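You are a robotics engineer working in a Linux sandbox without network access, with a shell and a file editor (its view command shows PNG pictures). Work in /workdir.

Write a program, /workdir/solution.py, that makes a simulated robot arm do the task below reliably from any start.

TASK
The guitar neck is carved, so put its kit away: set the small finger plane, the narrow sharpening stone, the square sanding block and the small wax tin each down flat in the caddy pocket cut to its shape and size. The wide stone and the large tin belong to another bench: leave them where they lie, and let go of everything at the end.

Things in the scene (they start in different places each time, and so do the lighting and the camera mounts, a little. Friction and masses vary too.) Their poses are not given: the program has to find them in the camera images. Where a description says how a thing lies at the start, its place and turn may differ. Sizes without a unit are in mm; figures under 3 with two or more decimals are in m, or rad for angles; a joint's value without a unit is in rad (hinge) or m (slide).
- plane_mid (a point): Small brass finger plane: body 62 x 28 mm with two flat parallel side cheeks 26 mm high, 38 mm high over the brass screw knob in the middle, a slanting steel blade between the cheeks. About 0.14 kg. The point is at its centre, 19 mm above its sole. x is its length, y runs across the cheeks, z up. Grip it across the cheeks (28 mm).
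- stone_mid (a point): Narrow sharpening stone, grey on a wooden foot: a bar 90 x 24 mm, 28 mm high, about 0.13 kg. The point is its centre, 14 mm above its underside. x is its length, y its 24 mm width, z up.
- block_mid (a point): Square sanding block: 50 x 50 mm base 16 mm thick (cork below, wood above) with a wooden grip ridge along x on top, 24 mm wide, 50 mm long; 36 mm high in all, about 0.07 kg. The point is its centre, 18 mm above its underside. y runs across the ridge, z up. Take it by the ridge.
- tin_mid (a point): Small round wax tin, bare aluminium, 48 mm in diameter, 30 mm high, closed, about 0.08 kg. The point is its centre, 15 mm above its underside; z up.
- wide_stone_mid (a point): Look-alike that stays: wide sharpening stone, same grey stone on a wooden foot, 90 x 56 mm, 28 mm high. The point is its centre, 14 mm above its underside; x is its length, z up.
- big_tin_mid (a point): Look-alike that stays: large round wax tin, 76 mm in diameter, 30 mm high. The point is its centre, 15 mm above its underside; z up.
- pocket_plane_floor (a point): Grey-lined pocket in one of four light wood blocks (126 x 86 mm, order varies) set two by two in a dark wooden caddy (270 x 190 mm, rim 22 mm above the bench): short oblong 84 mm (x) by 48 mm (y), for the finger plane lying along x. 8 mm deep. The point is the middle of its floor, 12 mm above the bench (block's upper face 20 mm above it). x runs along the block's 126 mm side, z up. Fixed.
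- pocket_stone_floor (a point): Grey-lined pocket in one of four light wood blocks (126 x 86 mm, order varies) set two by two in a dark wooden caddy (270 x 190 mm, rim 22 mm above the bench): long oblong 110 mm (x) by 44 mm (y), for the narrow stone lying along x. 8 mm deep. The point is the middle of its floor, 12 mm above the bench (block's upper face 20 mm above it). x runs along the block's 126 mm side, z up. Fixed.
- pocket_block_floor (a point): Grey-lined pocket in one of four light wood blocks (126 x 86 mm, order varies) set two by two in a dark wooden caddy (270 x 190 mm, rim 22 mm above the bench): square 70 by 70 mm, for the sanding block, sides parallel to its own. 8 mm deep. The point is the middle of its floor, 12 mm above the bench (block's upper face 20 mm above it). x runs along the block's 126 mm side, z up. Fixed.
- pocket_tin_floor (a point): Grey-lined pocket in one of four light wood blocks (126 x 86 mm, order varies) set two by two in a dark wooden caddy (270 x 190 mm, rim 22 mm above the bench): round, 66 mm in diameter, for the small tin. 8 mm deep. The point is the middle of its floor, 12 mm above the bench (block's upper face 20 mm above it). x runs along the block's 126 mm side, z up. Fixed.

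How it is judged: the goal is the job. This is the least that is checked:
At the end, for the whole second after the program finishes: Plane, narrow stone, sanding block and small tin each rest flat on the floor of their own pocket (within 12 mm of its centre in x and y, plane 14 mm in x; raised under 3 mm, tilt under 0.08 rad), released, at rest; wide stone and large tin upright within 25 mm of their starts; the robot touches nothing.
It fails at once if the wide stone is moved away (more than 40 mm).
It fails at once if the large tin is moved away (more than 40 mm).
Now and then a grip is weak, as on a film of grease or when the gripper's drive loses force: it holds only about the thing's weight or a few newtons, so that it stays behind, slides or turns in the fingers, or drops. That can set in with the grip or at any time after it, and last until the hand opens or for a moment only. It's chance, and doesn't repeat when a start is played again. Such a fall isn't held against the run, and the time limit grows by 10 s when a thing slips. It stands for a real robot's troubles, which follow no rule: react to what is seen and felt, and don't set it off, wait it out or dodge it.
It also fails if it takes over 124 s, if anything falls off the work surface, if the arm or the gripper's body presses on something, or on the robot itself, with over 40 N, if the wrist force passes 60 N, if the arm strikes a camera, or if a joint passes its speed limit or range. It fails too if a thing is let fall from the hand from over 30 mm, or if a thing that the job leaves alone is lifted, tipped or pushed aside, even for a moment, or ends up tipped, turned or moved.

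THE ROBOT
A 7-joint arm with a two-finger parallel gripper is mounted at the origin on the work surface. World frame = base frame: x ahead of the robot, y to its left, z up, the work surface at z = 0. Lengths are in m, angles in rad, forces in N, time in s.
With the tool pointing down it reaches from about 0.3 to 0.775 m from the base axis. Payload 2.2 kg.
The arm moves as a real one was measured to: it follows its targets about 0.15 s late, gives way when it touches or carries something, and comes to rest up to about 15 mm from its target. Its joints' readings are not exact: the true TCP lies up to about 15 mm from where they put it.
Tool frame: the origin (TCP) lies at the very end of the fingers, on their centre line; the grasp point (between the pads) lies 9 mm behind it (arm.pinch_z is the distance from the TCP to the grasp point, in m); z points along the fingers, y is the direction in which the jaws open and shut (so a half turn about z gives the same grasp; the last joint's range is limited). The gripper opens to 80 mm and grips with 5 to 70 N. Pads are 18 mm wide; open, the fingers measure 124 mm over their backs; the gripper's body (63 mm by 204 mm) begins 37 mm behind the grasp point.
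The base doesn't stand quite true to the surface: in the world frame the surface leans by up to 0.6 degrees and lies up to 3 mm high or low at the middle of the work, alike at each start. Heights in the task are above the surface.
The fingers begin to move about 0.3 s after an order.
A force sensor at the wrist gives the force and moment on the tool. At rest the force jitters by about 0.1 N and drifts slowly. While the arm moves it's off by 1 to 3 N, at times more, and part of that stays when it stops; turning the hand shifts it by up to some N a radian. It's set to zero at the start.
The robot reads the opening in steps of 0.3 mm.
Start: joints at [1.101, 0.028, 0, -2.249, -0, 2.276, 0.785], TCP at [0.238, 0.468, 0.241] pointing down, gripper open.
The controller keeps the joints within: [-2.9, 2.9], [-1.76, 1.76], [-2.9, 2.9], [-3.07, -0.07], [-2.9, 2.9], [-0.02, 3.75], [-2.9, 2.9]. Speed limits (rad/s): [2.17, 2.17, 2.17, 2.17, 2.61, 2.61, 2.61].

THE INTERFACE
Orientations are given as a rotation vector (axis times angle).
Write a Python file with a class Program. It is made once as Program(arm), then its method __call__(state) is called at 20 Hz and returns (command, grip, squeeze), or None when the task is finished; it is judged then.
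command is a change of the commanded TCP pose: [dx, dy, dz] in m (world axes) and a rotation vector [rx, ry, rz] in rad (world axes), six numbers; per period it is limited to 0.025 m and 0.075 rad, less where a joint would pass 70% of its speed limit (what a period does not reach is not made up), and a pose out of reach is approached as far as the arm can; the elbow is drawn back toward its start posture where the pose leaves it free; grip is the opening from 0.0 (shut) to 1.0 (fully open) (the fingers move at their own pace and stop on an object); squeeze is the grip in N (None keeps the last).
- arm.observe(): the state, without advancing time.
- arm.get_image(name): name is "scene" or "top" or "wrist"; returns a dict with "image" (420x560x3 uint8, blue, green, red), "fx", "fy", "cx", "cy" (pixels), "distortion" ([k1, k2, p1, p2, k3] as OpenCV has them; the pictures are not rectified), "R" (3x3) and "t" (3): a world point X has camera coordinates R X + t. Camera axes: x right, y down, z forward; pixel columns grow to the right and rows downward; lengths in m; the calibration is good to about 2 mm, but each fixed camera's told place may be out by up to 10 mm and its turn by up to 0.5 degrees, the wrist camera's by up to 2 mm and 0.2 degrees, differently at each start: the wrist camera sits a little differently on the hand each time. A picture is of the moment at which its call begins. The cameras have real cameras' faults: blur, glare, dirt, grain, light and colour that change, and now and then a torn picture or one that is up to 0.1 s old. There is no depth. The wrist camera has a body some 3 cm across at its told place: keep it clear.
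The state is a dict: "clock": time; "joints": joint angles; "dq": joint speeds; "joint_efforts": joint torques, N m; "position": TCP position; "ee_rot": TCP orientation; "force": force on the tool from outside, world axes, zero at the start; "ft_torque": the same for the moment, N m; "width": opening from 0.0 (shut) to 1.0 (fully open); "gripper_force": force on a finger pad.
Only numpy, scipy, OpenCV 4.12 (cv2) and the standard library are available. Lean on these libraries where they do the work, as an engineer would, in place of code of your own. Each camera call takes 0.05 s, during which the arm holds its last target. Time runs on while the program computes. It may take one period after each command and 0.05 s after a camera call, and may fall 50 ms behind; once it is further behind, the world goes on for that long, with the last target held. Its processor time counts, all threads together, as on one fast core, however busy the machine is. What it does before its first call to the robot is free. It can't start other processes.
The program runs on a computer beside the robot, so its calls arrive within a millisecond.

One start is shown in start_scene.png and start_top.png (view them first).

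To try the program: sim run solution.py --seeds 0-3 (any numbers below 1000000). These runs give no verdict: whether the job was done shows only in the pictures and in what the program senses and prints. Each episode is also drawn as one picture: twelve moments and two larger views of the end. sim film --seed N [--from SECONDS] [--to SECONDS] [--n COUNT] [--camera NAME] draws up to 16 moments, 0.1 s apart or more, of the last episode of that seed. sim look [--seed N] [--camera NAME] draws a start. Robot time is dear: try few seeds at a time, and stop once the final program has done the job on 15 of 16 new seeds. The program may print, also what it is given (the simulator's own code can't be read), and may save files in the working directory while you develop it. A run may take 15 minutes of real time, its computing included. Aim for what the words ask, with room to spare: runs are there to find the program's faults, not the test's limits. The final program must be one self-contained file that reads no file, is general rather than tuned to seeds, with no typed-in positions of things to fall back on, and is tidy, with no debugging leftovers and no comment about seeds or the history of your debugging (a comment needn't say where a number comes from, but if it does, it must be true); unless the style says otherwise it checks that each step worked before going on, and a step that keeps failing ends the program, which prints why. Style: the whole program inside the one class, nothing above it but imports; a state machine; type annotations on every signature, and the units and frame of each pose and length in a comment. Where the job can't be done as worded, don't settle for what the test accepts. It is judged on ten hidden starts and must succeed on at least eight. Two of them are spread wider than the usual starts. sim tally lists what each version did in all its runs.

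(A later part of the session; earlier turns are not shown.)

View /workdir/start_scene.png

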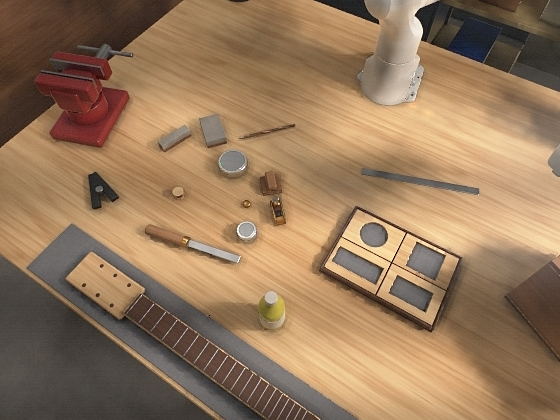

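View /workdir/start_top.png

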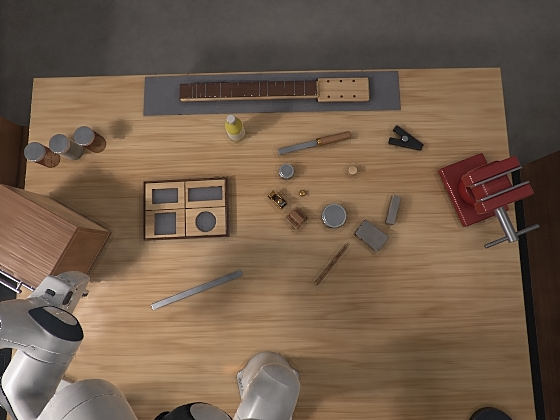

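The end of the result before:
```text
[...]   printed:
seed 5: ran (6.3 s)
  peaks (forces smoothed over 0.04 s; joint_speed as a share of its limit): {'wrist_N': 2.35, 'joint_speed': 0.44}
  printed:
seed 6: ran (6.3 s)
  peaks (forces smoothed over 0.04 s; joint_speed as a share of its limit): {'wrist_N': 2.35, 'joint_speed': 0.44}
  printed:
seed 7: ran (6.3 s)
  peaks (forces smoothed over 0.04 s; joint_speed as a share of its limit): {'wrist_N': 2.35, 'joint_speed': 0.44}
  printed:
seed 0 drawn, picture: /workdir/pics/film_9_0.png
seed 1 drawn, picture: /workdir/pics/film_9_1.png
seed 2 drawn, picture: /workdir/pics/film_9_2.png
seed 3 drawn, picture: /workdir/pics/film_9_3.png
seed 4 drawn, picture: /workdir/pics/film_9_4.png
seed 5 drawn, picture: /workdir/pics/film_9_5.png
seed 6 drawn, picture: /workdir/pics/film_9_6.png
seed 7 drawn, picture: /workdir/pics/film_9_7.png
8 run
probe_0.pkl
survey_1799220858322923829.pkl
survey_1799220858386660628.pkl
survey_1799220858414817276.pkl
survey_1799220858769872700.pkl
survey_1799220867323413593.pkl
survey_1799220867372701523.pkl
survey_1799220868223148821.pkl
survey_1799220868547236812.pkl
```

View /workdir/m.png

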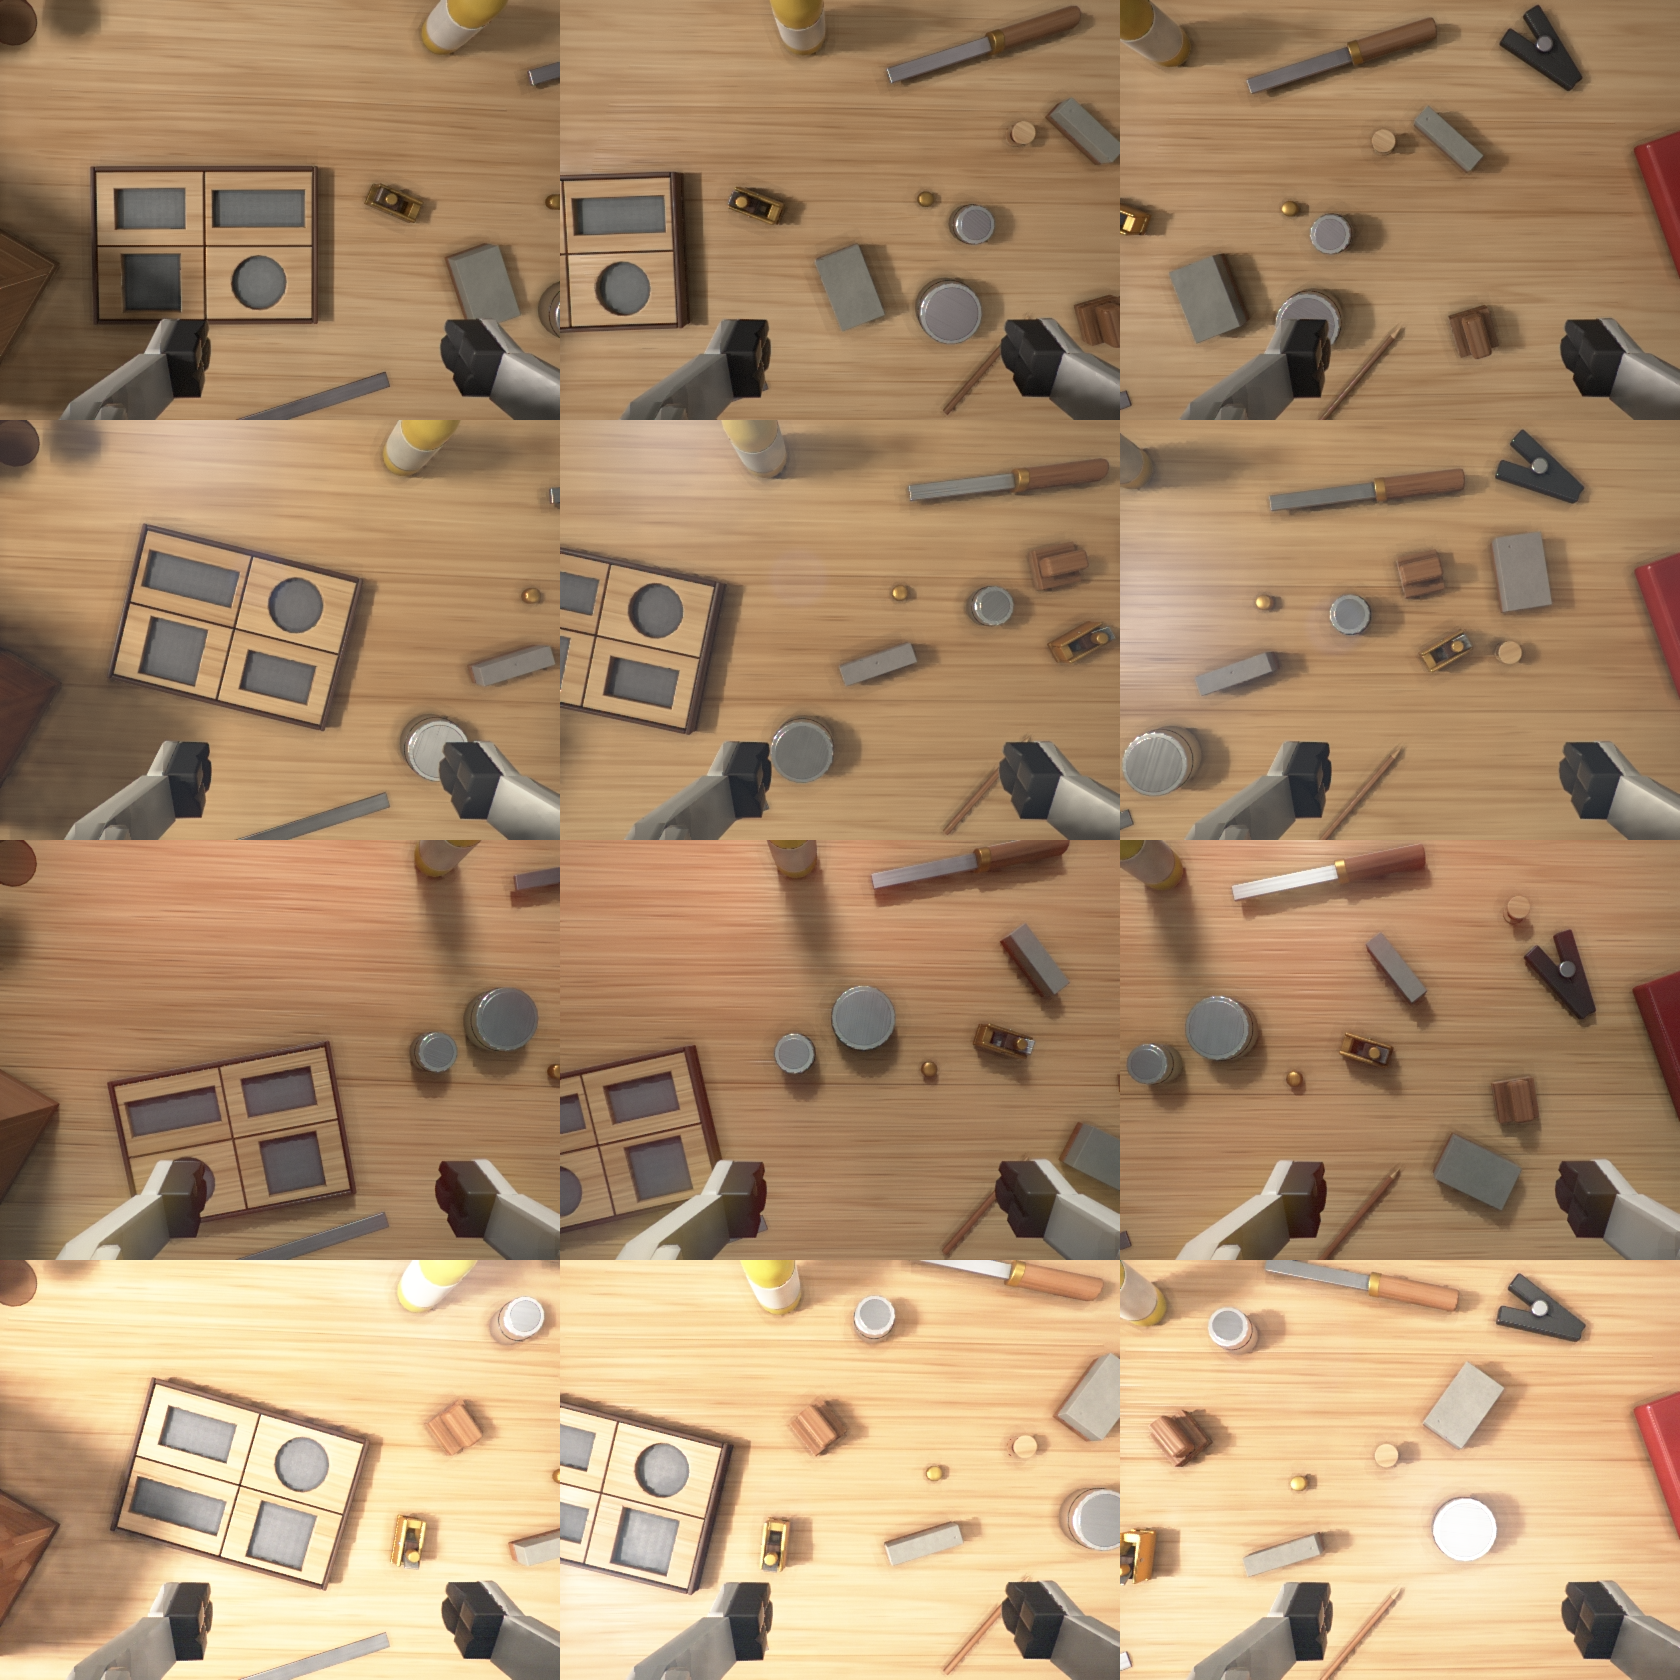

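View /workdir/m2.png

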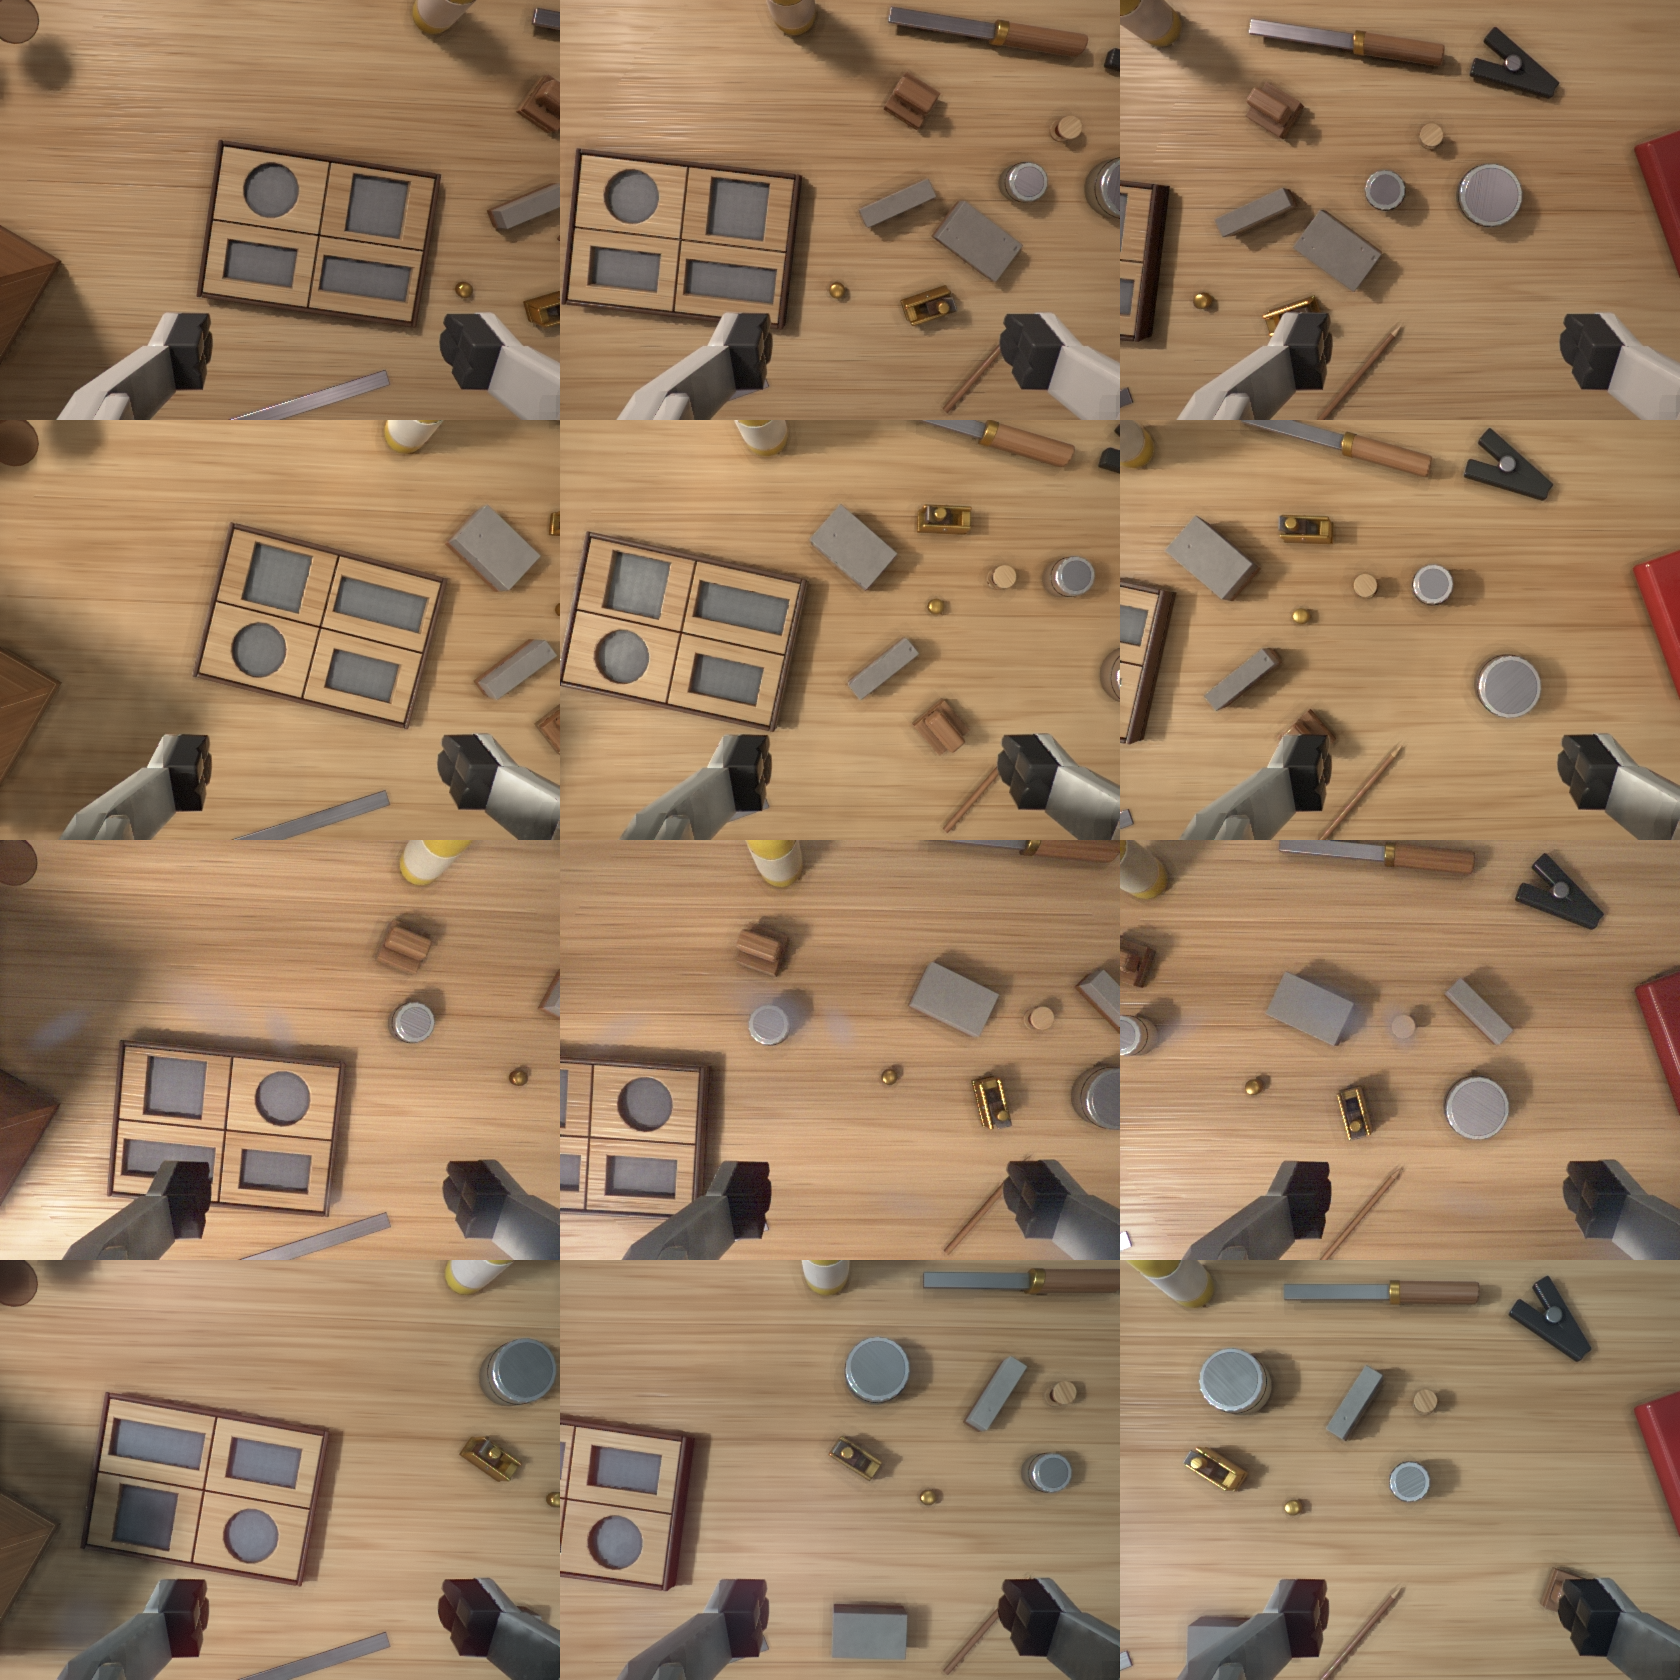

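```bash
cd /workdir; cat > dev/feat.py <<'E'
import cv2,numpy as np,pickle,glob
def proj(d,P):
    c=P@d['R'].T+d['t']; x=c[...,0]/c[...,2]; y=c[...,1]/c[...,2]; k1,k2,p1,p2,k3=d['distortion']
    r=x*x+y*y; f=1+r*(k1+r*(k2+r*k3))
    return np.stack([d['fx']*(x*f+2*p1*x*y+p2*(r+2*x*x))+d['cx'],d['fy']*(y*f+p1*(r+2*y*y)+2*p2*x*y)+d['cy']],-1)
def ortho(d,z,img=None,res=0.002):
    X,Y=np.meshgrid(np.arange(0.8,0.3,-res),np.arange(0.15,-0.5,-res),indexing='ij')
    u=proj(d,np.stack([X,Y,X*0+z],-1)).astype(np.float32)
    return cv2.remap(d['image'] if img is None else img,u,None,cv2.INTER_LINEAR)
if __name__=='__main__':
  rows=[]
  for f in sorted(glob.glob('data/survey*')):
    sh,log=pickle.load(open(f,'rb')); d=sh[5]
    im=cv2.GaussianBlur(d['image'],(0,0),0.8).astype(np.float32)
    bg=cv2.resize(cv2.medianBlur(cv2.resize(d['image'],None,fx=.25,fy=.25,interpolation=cv2.INTER_AREA),41),(560,420)).astype(np.float32)
    L=np.log((im+8)/(bg+8)); B,G,R=L.transpose(2,0,1)
    fs=[(B-R)*200,(R-G)*500,(G-0.6*R-0.4*B)*800,G*120]
    rows.append(np.hstack([ortho(d,0.028)]+[cv2.cvtColor(np.clip(ortho(d,0.028,x)+128,0,255).astype(np.uint8),8) for x in fs]))
  cv2.imwrite('m.png',np.vstack(rows))
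E
python3 dev/feat.py
```

View /workdir/m.png

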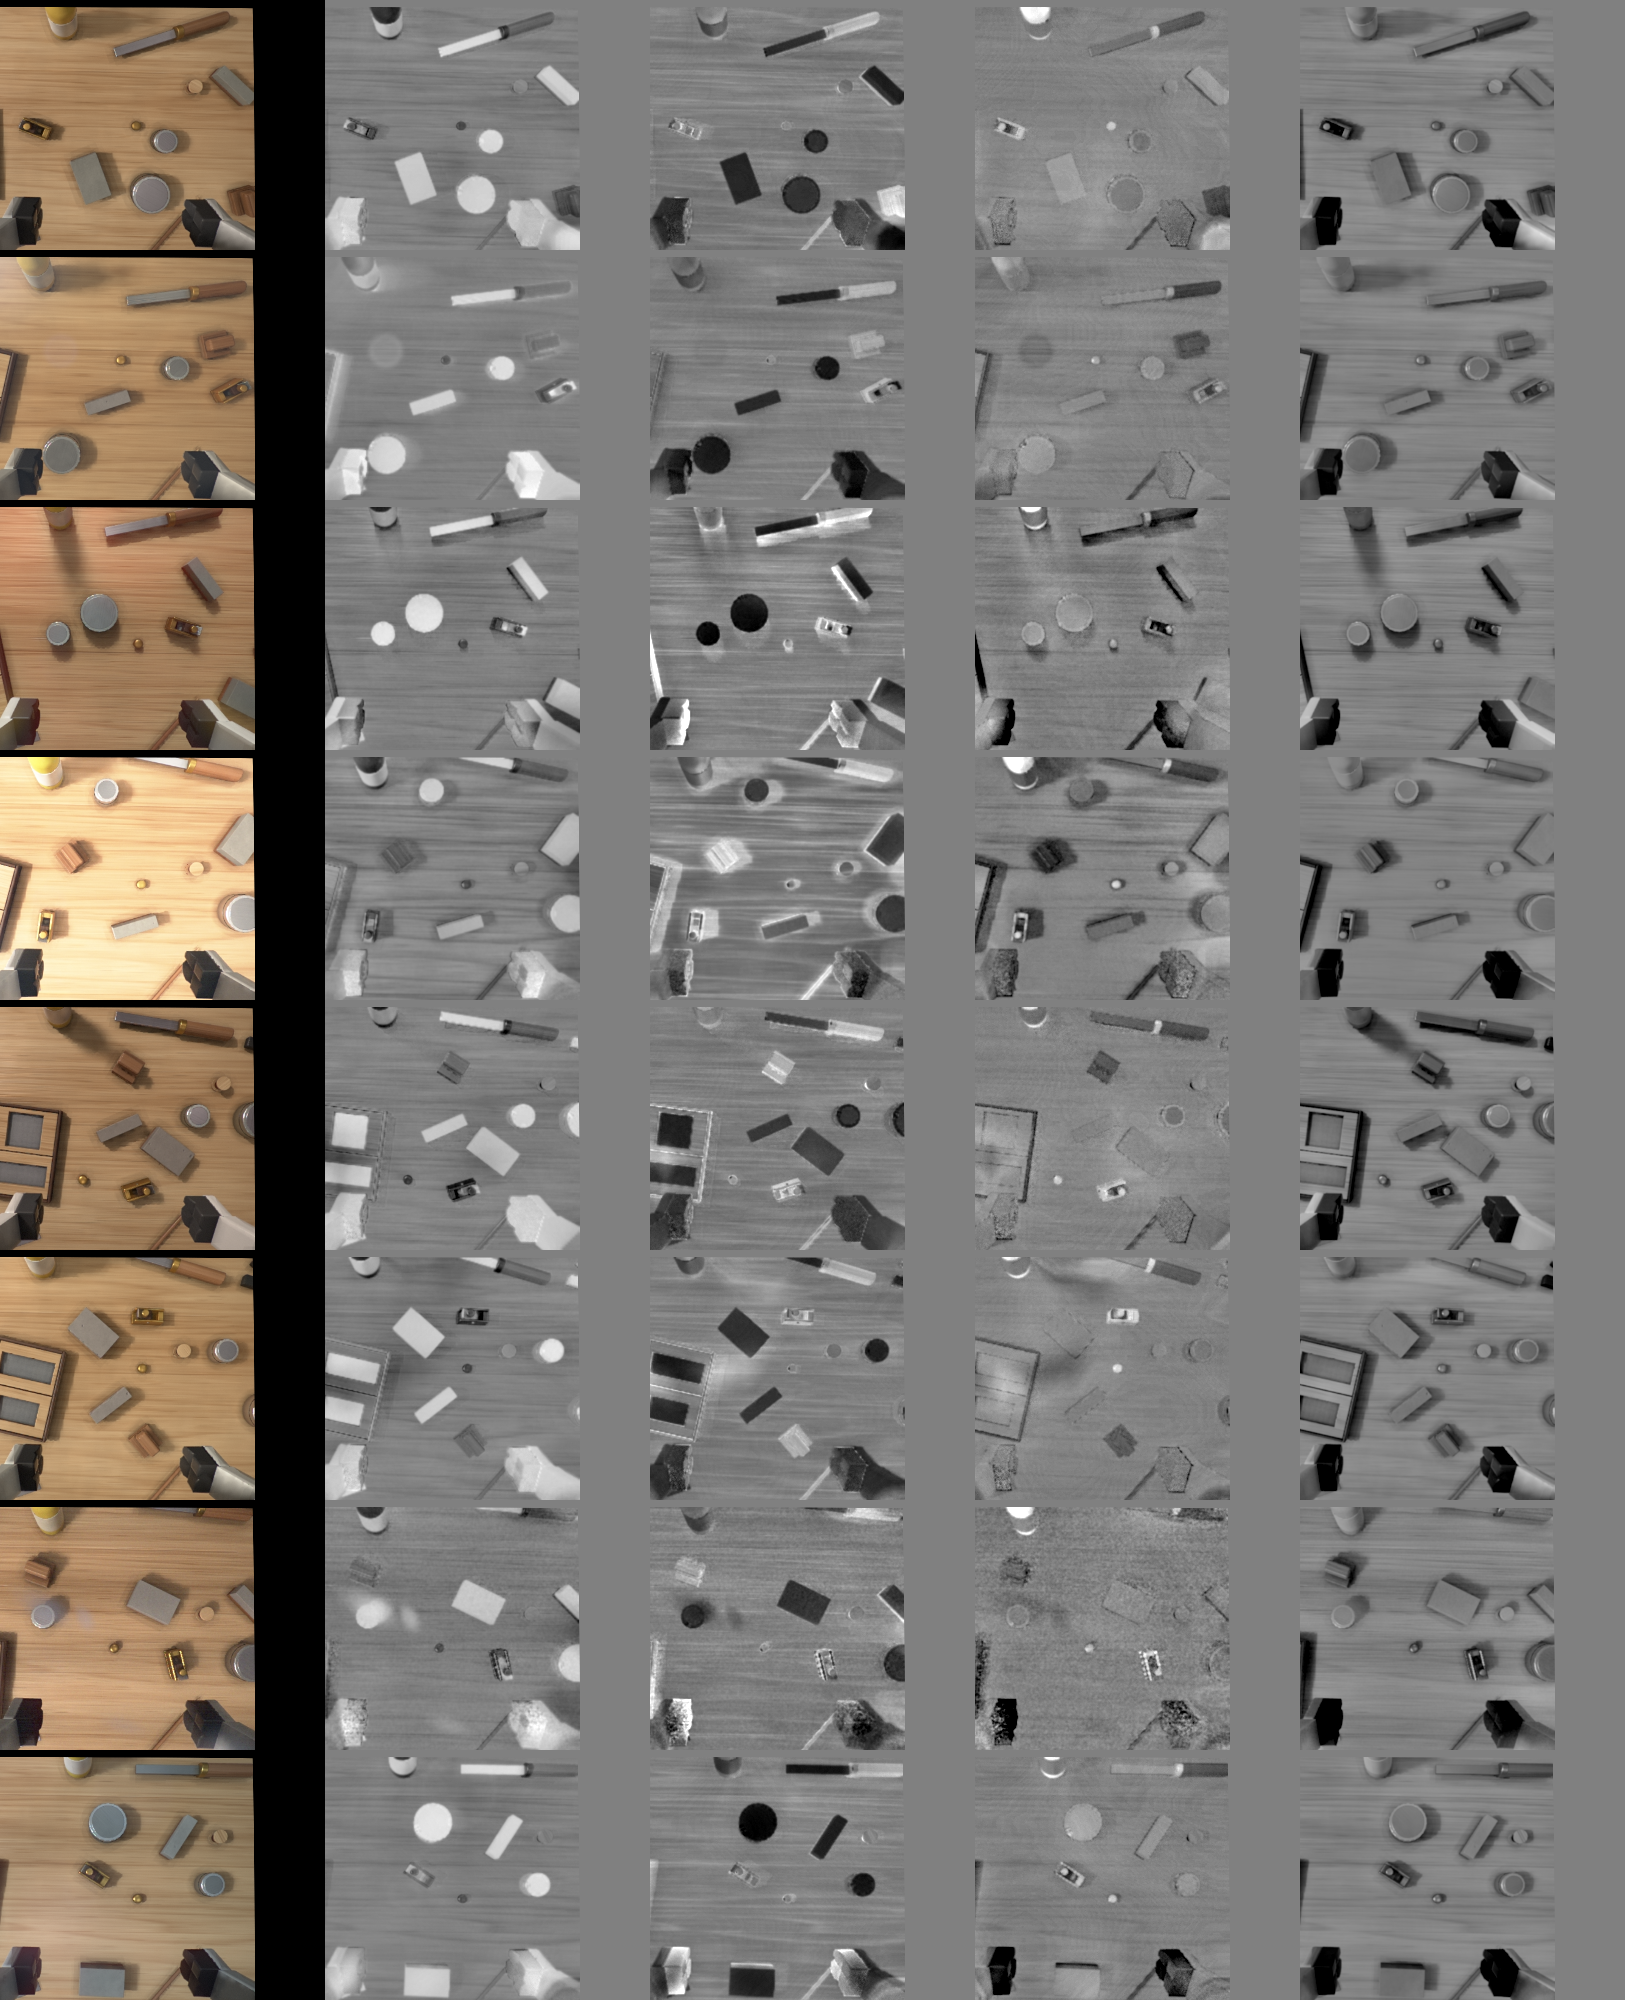

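```bash
cd /workdir; cat > dev/coarse.py <<'E'
import cv2,numpy as np,pickle,glob,time,sys
from scipy.spatial.transform import Rotation as Rot
from scipy.optimize import linear_sum_assignment
def proj(d,P):
    c=P@d['R'].T+d['t']; x=c[...,0]/c[...,2]; y=c[...,1]/c[...,2]; k1,k2,p1,p2,k3=d['distortion']
    r=np.minimum(x*x+y*y,1.5); f=1+r*(k1+r*(k2+r*k3))
    return np.stack([d['fx']*(x*f+2*p1*x*y+p2*(r+2*x*x))+d['cx'],d['fy']*(y*f+p1*(r+2*y*y)+2*p2*x*y)+d['cy']],-1)
RES=0.0025
X,Y=np.meshgrid(np.arange(0.28,0.80,RES),np.arange(-0.55,0.5,RES),indexing='ij')
def feats(d):
    im=cv2.GaussianBlur(d['image'].astype(np.float32),(0,0),0.8)
    bg=cv2.resize(cv2.medianBlur(cv2.resize(d['image'],None,fx=.25,fy=.25,interpolation=cv2.INTER_AREA),41),(560,420)).astype(np.float32)
    B,G,R=np.log((im+8)/(bg+8)).transpose(2,0,1)
    c=lambda v:np.clip(v,0,1)
    yel=G-0.6*R-0.4*B
    grey=c((B-R-0.08)/0.25)
    red=c((R-G-yel-0.03)/0.12)*c(-yel/0.02)
    brass=np.maximum(c((yel-0.015)/0.04)*(1-grey),0.7*c((-G-0.6)/0.4))
    valid=np.ones_like(grey)
    if d['name']=='wrist':
        cv2.fillPoly(valid,[np.array([[145,305],[222,305],[222,420],[40,420]]),np.array([[430,305],[520,305],[560,350],[560,420],[430,420]])],0)
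    return np.dstack([grey,red,brass,valid])*valid[...,None]
def mosaic(views,z):
    acc=0
    for d in views:
        if 'f' not in d: d['f']=feats(d)
        u=proj(d,np.stack([X,Y,X*0+z],-1)).astype(np.float32)
        C=-d['R'].T@d['t']; w=1/(1+((X-C[0])**2+(Y-C[1])**2)/0.2**2)**2
        acc=acc+cv2.remap(d['f'],u,None,cv2.INTER_LINEAR)*w[...,None].astype(np.float32)
    return acc[...,:3]/(acc[...,3:]+1e-4)
def frame(yaw,r):
    n=int(r/RES); g=np.arange(-n,n+1)*RES; a,b=np.meshgrid(g,g,indexing='ij')
    return a*np.cos(yaw)+b*np.sin(yaw),-a*np.sin(yaw)+b*np.cos(yaw)
def outside(u,v,l,w):
    return np.hypot(u,v)-l/2 if w==0 else np.maximum(abs(u)-l/2,abs(v)-w/2)
def mean(m,k): k=k.astype(np.float32); return cv2.filter2D(m,-1,k/k.sum())
def match(m,l,w):
    best=np.full(m.shape,-9.,np.float32); ang=best*0
    for yaw in (np.arange(0,np.pi/(2 if l==w else 1),np.pi/24) if w else [0]):
        u,v=frame(yaw,0.075); d=outside(u,v,l,w); ring=(d>0.004)&(d<0.012); W=w or l
        sides=[ring&(s*u>0)&(abs(v)<W*.4) for s in(1,-1)]+[ring&(s*v>0)&(abs(u)<l*.4) for s in(1,-1)]
        s=mean(m,d<0)-np.max([mean(m,k) for k in sides],0)
        ang[s>best]=yaw; best=np.maximum(best,s)
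    return best,ang
POCK={'plane':(.084,.048),'stone':(.11,.044),'block':(.07,.07),'tin':(.066,0)}
def caddy(m):
    m=cv2.resize(m,None,fx=1,fy=1); best=(-9,)
    for yaw in np.arange(0,np.pi,np.pi/45):
        u,v=frame(yaw,0.17); a,b=abs(u)-0.064,abs(v)-0.044
        pos=(abs(a)<0.028)&(abs(b)<0.021); neg=(outside(u,v,.26,.18)<0)&((abs(a)>0.056)|(abs(b)>0.036))
        s=cv2.filter2D(m,-1,(pos/pos.sum()-neg/neg.sum()).astype(np.float32)); i=np.unravel_index(s.argmax(),s.shape)
        if s[i]>best[0]: best=(s[i],X[i],Y[i],yaw)
    _,x,y,yaw=best; u=(X-x)*np.cos(yaw)+(Y-y)*np.sin(yaw); v=-(X-x)*np.sin(yaw)+(Y-y)*np.cos(yaw)
    cells=[(a*.064,b*.044) for a in(1,-1) for b in(1,-1)]
    cost=np.array([[np.abs(m-(outside(u-a,v-b,*p)<0))[outside(u-a,v-b,.126,.086)<0].mean() for a,b in cells] for p in POCK.values()])
    r,c=linear_sum_assignment(cost)
    return best,{k:cells[j] for k,j in zip(POCK,c)},outside(u,v,.27,.19),cost
KIND={'plane':(2,.062,.028),'stone':(0,.09,.024),'block':(1,.05,.05),'tin':(0,.048,0),'wide':(0,.09,.056),'big':(0,.076,0)}
def detect(views):
    cad,cells,dist,cost=caddy(mosaic(views,0.016)[...,0].copy()); M=mosaic(views,0.025); out={}
    for k,(ch,l,w) in KIND.items():
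        s,a=match(M[...,ch].copy(),l,w); s[dist<0.01]=-1; i=np.unravel_index(s.argmax(),s.shape); b=s[i]
        s[np.hypot(X-X[i],Y-Y[i])<0.04]=-1
        out[k]=(X[i],Y[i],a[i],b,s.max())
    return cad,cells,out,M
if __name__=='__main__':
  rows=[]
  for f in sorted(glob.glob('data/survey*')):
    sh,log=pickle.load(open(f,'rb')); t=time.process_time()
    cad,cells,out,M=detect([sh[i] for i in(3,5,7)])
    print(round(time.process_time()-t,2),np.round(cad,3),{k:(round(float(v[3]),2),round(float(v[4]),2)) for k,v in out.items()})
    im=(M*255).astype(np.uint8).copy()
    for k,v in out.items(): cv2.putText(im,k,(int((v[1]+.55)/RES),int((v[0]-.28)/RES)),0,.4,(255,255,255))
    for k,(a,b) in cells.items():
        x=cad[1]+a*np.cos(cad[3])-b*np.sin(cad[3]);y=cad[2]+a*np.sin(cad[3])+b*np.cos(cad[3]);cv2.putText(im,k,(int((y+.55)/RES)-12,int((x-.28)/RES)),0,.35,(255,255,255))
    rows.append(cv2.resize(im,None,fx=2,fy=2))
  cv2.imwrite('m.png',np.vstack([np.hstack(rows[i:i+2]) for i in range(0,8,2)]))
E
python3 dev/coarse.py
```

View /workdir/m.png

```text
2.49 [0.939 0.488 0.31  1.606] {'plane': (0.62, 0.42), 'stone': (0.96, 0.54), 'block': (0.8, 0.42), 'tin': (0.94, 0.46), 'wide': (0.94, 0.56), 'big': (0.96, 0.45)}
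2.54 [0.855 0.533 0.28  1.326] {'plane': (0.25, 0.23), 'stone': (0.81, 0.53), 'block': (0.63, 0.45), 'tin': (0.92, 0.47), 'wide': (0.93, 0.53), 'big': (0.87, 0.47)}
2.4 [0.772 0.42  0.275 1.815] {'plane': (0.59, 0.41), 'stone': (0.94, 0.55), 'block': (0.98, 0.38), 'tin': (0.95, 0.5), 'wide': (0.95, 0.51), 'big': (0.97, 0.42)}
2.41 [0.576 0.515 0.272 1.326] {'plane': (0.5, 0.36), 'stone': (0.53, 0.52), 'block': (0.46, 0.46), 'tin': (0.89, 0.36), 'wide': (0.85, 0.55), 'big': (0.86, 0.4)}
2.47 [0.948 0.5   0.172 1.466] {'plane': (0.52, 0.45), 'stone': (0.92, 0.52), 'block': (0.73, 0.45), 'tin': (0.96, 0.37), 'wide': (0.72, 0.52), 'big': (0.98, 0.4)}
3.43 [0.972 0.538 0.172 1.326] {'plane': (0.63, 0.28), 'stone': (0.97, 0.51), 'block': (0.72, 0.4), 'tin': (0.98, 0.43), 'wide': (0.96, 0.54), 'big': (0.98, 0.48)}
3.02 [0.596 0.435 0.282 1.466] {'plane': (0.4, 0.3), 'stone': (0.96, 0.49), 'block': (0.47, 0.25), 'tin': (0.54, 0.45), 'wide': (0.61, 0.54), 'big': (0.96, 0.58)}
2.54 [0.926 0.505 0.31  1.396] {'plane': (0.52, 0.44), 'stone': (0.95, 0.5), 'block': (0.36, 0.35), 'tin': (0.97, 0.41), 'wide': (0.93, 0.55), 'big': (0.94, 0.49)}
```

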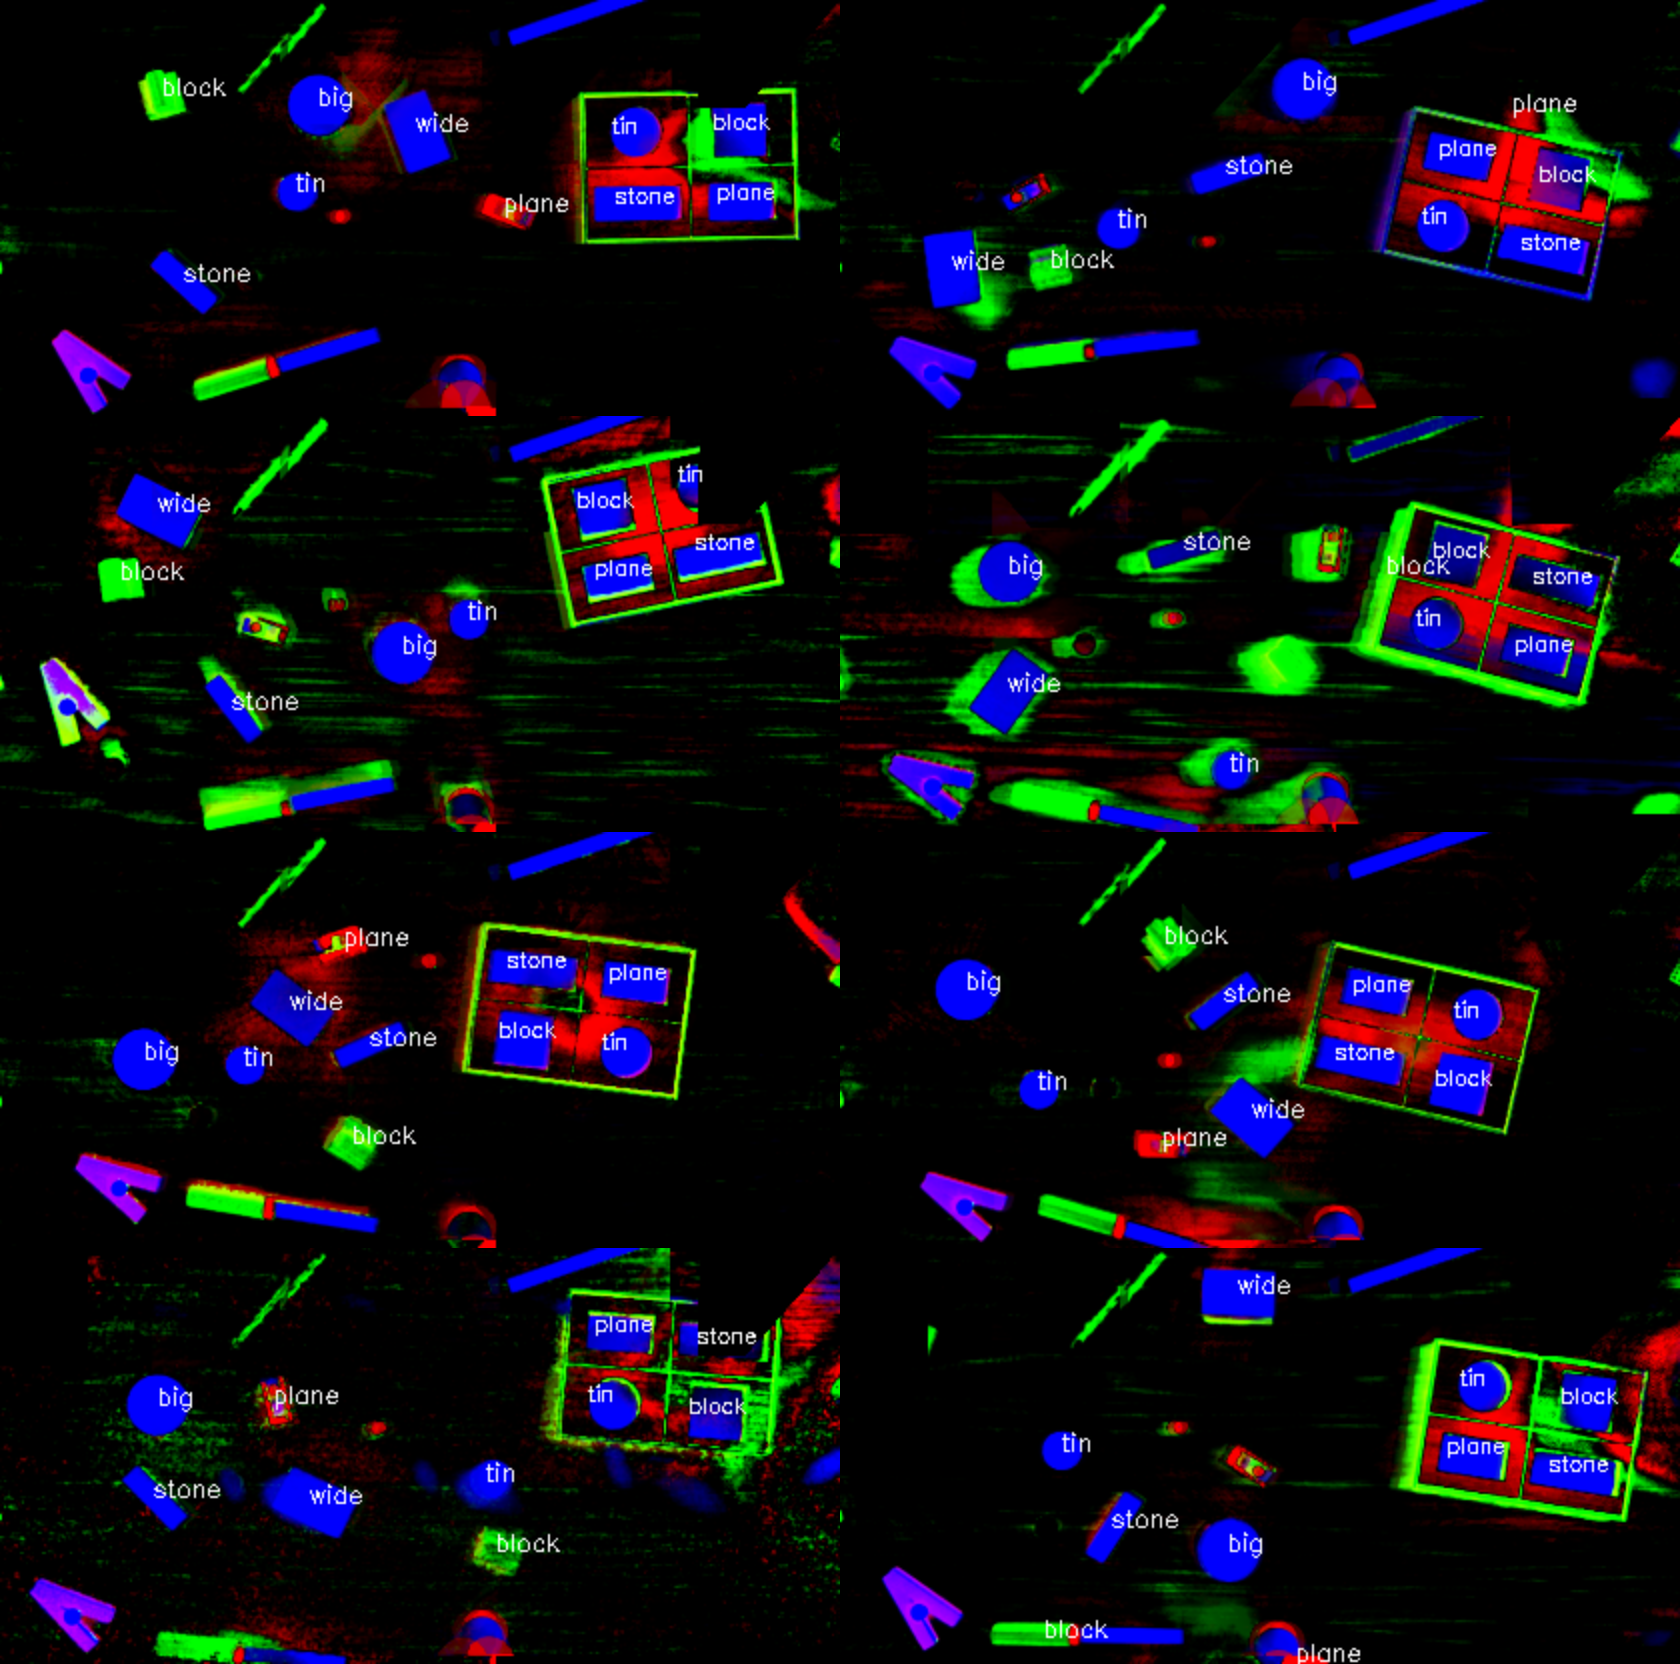

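```bash
cd /workdir; cat > dev/zoom.py <<'E'
import sys; sys.path.insert(0,'dev')
from coarse import *
def g(px,py): return 0.28+(py%416)/2*RES, -0.55+(px%840)/2*RES
P=[(505,210),(1027,190),(262,628),(1331,548),(338,943),(1160,1143),(275,1400),(1250,1465)]
B=[(162,95),(1050,265),(121,580),(1283,662),(352,1141),(1169,942),(497,1550),(940,1320)]
T={}
rows=[]
for n,f in enumerate(sorted(glob.glob('data/survey*'))):
    sh,log=pickle.load(open(f,'rb')); row=[]
    cad,cells,out,M=detect([sh[i] for i in(3,5,7)])
    print(n,np.round(cad,3),np.round(g(*P[n]),3),np.round(g(*B[n]),3),np.round(out['stone'][:3],3),np.round(out['tin'][:2],3))
    for q in (P[n],B[n]):
      x,y=g(*q)
      for i in (3,5,7,0):
        a,b=np.meshgrid(x-np.arange(-100,100)*.0005,y-np.arange(-100,100)*.0005,indexing='ij')
        row.append(cv2.remap(sh[i]['image'],proj(sh[i],np.stack([a,b,a*0+.025],-1)).astype(np.float32),None,cv2.INTER_CUBIC))
    rows.append(np.hstack(row))
cv2.imwrite('m.png',np.vstack(rows))
sh,log=pickle.load(open(sorted(glob.glob('data/survey*'))[3],'rb'))
d=sh[2]
for z in (0,.05,.1,.12,.14): print(z,proj(d,np.array([.745,.03,z])))
cv2.imwrite('m2.png',cv2.resize(d['image'][250:330,215:295],None,fx=8,fy=8,interpolation=cv2.INTER_CUBIC))
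E
python3 dev/zoom.py
```

View /workdir/m.png

View /workdir/m2.png

```text
0 [0.939 0.488 0.31  1.606] [0.542 0.081] [ 0.399 -0.348] [ 0.63  -0.32   0.785] [ 0.518 -0.18 ]
1 [0.855 0.533 0.28  1.326] [ 0.518 -0.316] [ 0.611 -0.288] [ 0.495 -0.068  1.963] [ 0.563 -0.203]
2 [0.772 0.42  0.275 1.815] [ 0.545 -0.223] [ 0.485 -0.399] [ 0.645 -0.26   0.654] [0.533 0.035]
3 [0.576 0.515 0.272 1.326] [0.445 0.064] [0.588 0.004] [ 0.445 -0.12   1.833] [ 0.723 -0.063]
4 [0.948 0.5   0.172 1.466] [ 0.419 -0.128] [ 0.666 -0.11 ] [ 0.545 -0.088  1.963] [ 0.57  -0.245]
5 [0.972 0.538 0.172 1.326] [ 0.669 -0.15 ] [ 0.418 -0.139] [ 0.49  -0.07   2.225] [ 0.6   -0.303]
6 [0.596 0.435 0.282 1.466] [ 0.47  -0.206] [0.658 0.071] [ 0.59  -0.358  0.785] [0.57  0.057]
7 [0.926 0.505 0.31  1.396] [ 0.551 -0.038] [ 0.37  -0.425] [ 0.628 -0.21   2.618] [ 0.533 -0.273]
0 [243.85389393 291.63155151]
0.05 [242.72281036 284.36491412]
0.1 [241.48411181 276.4069051 ]
0.12 [240.95499321 273.00758684]
0.14 [240.40494111 269.47378147]
```

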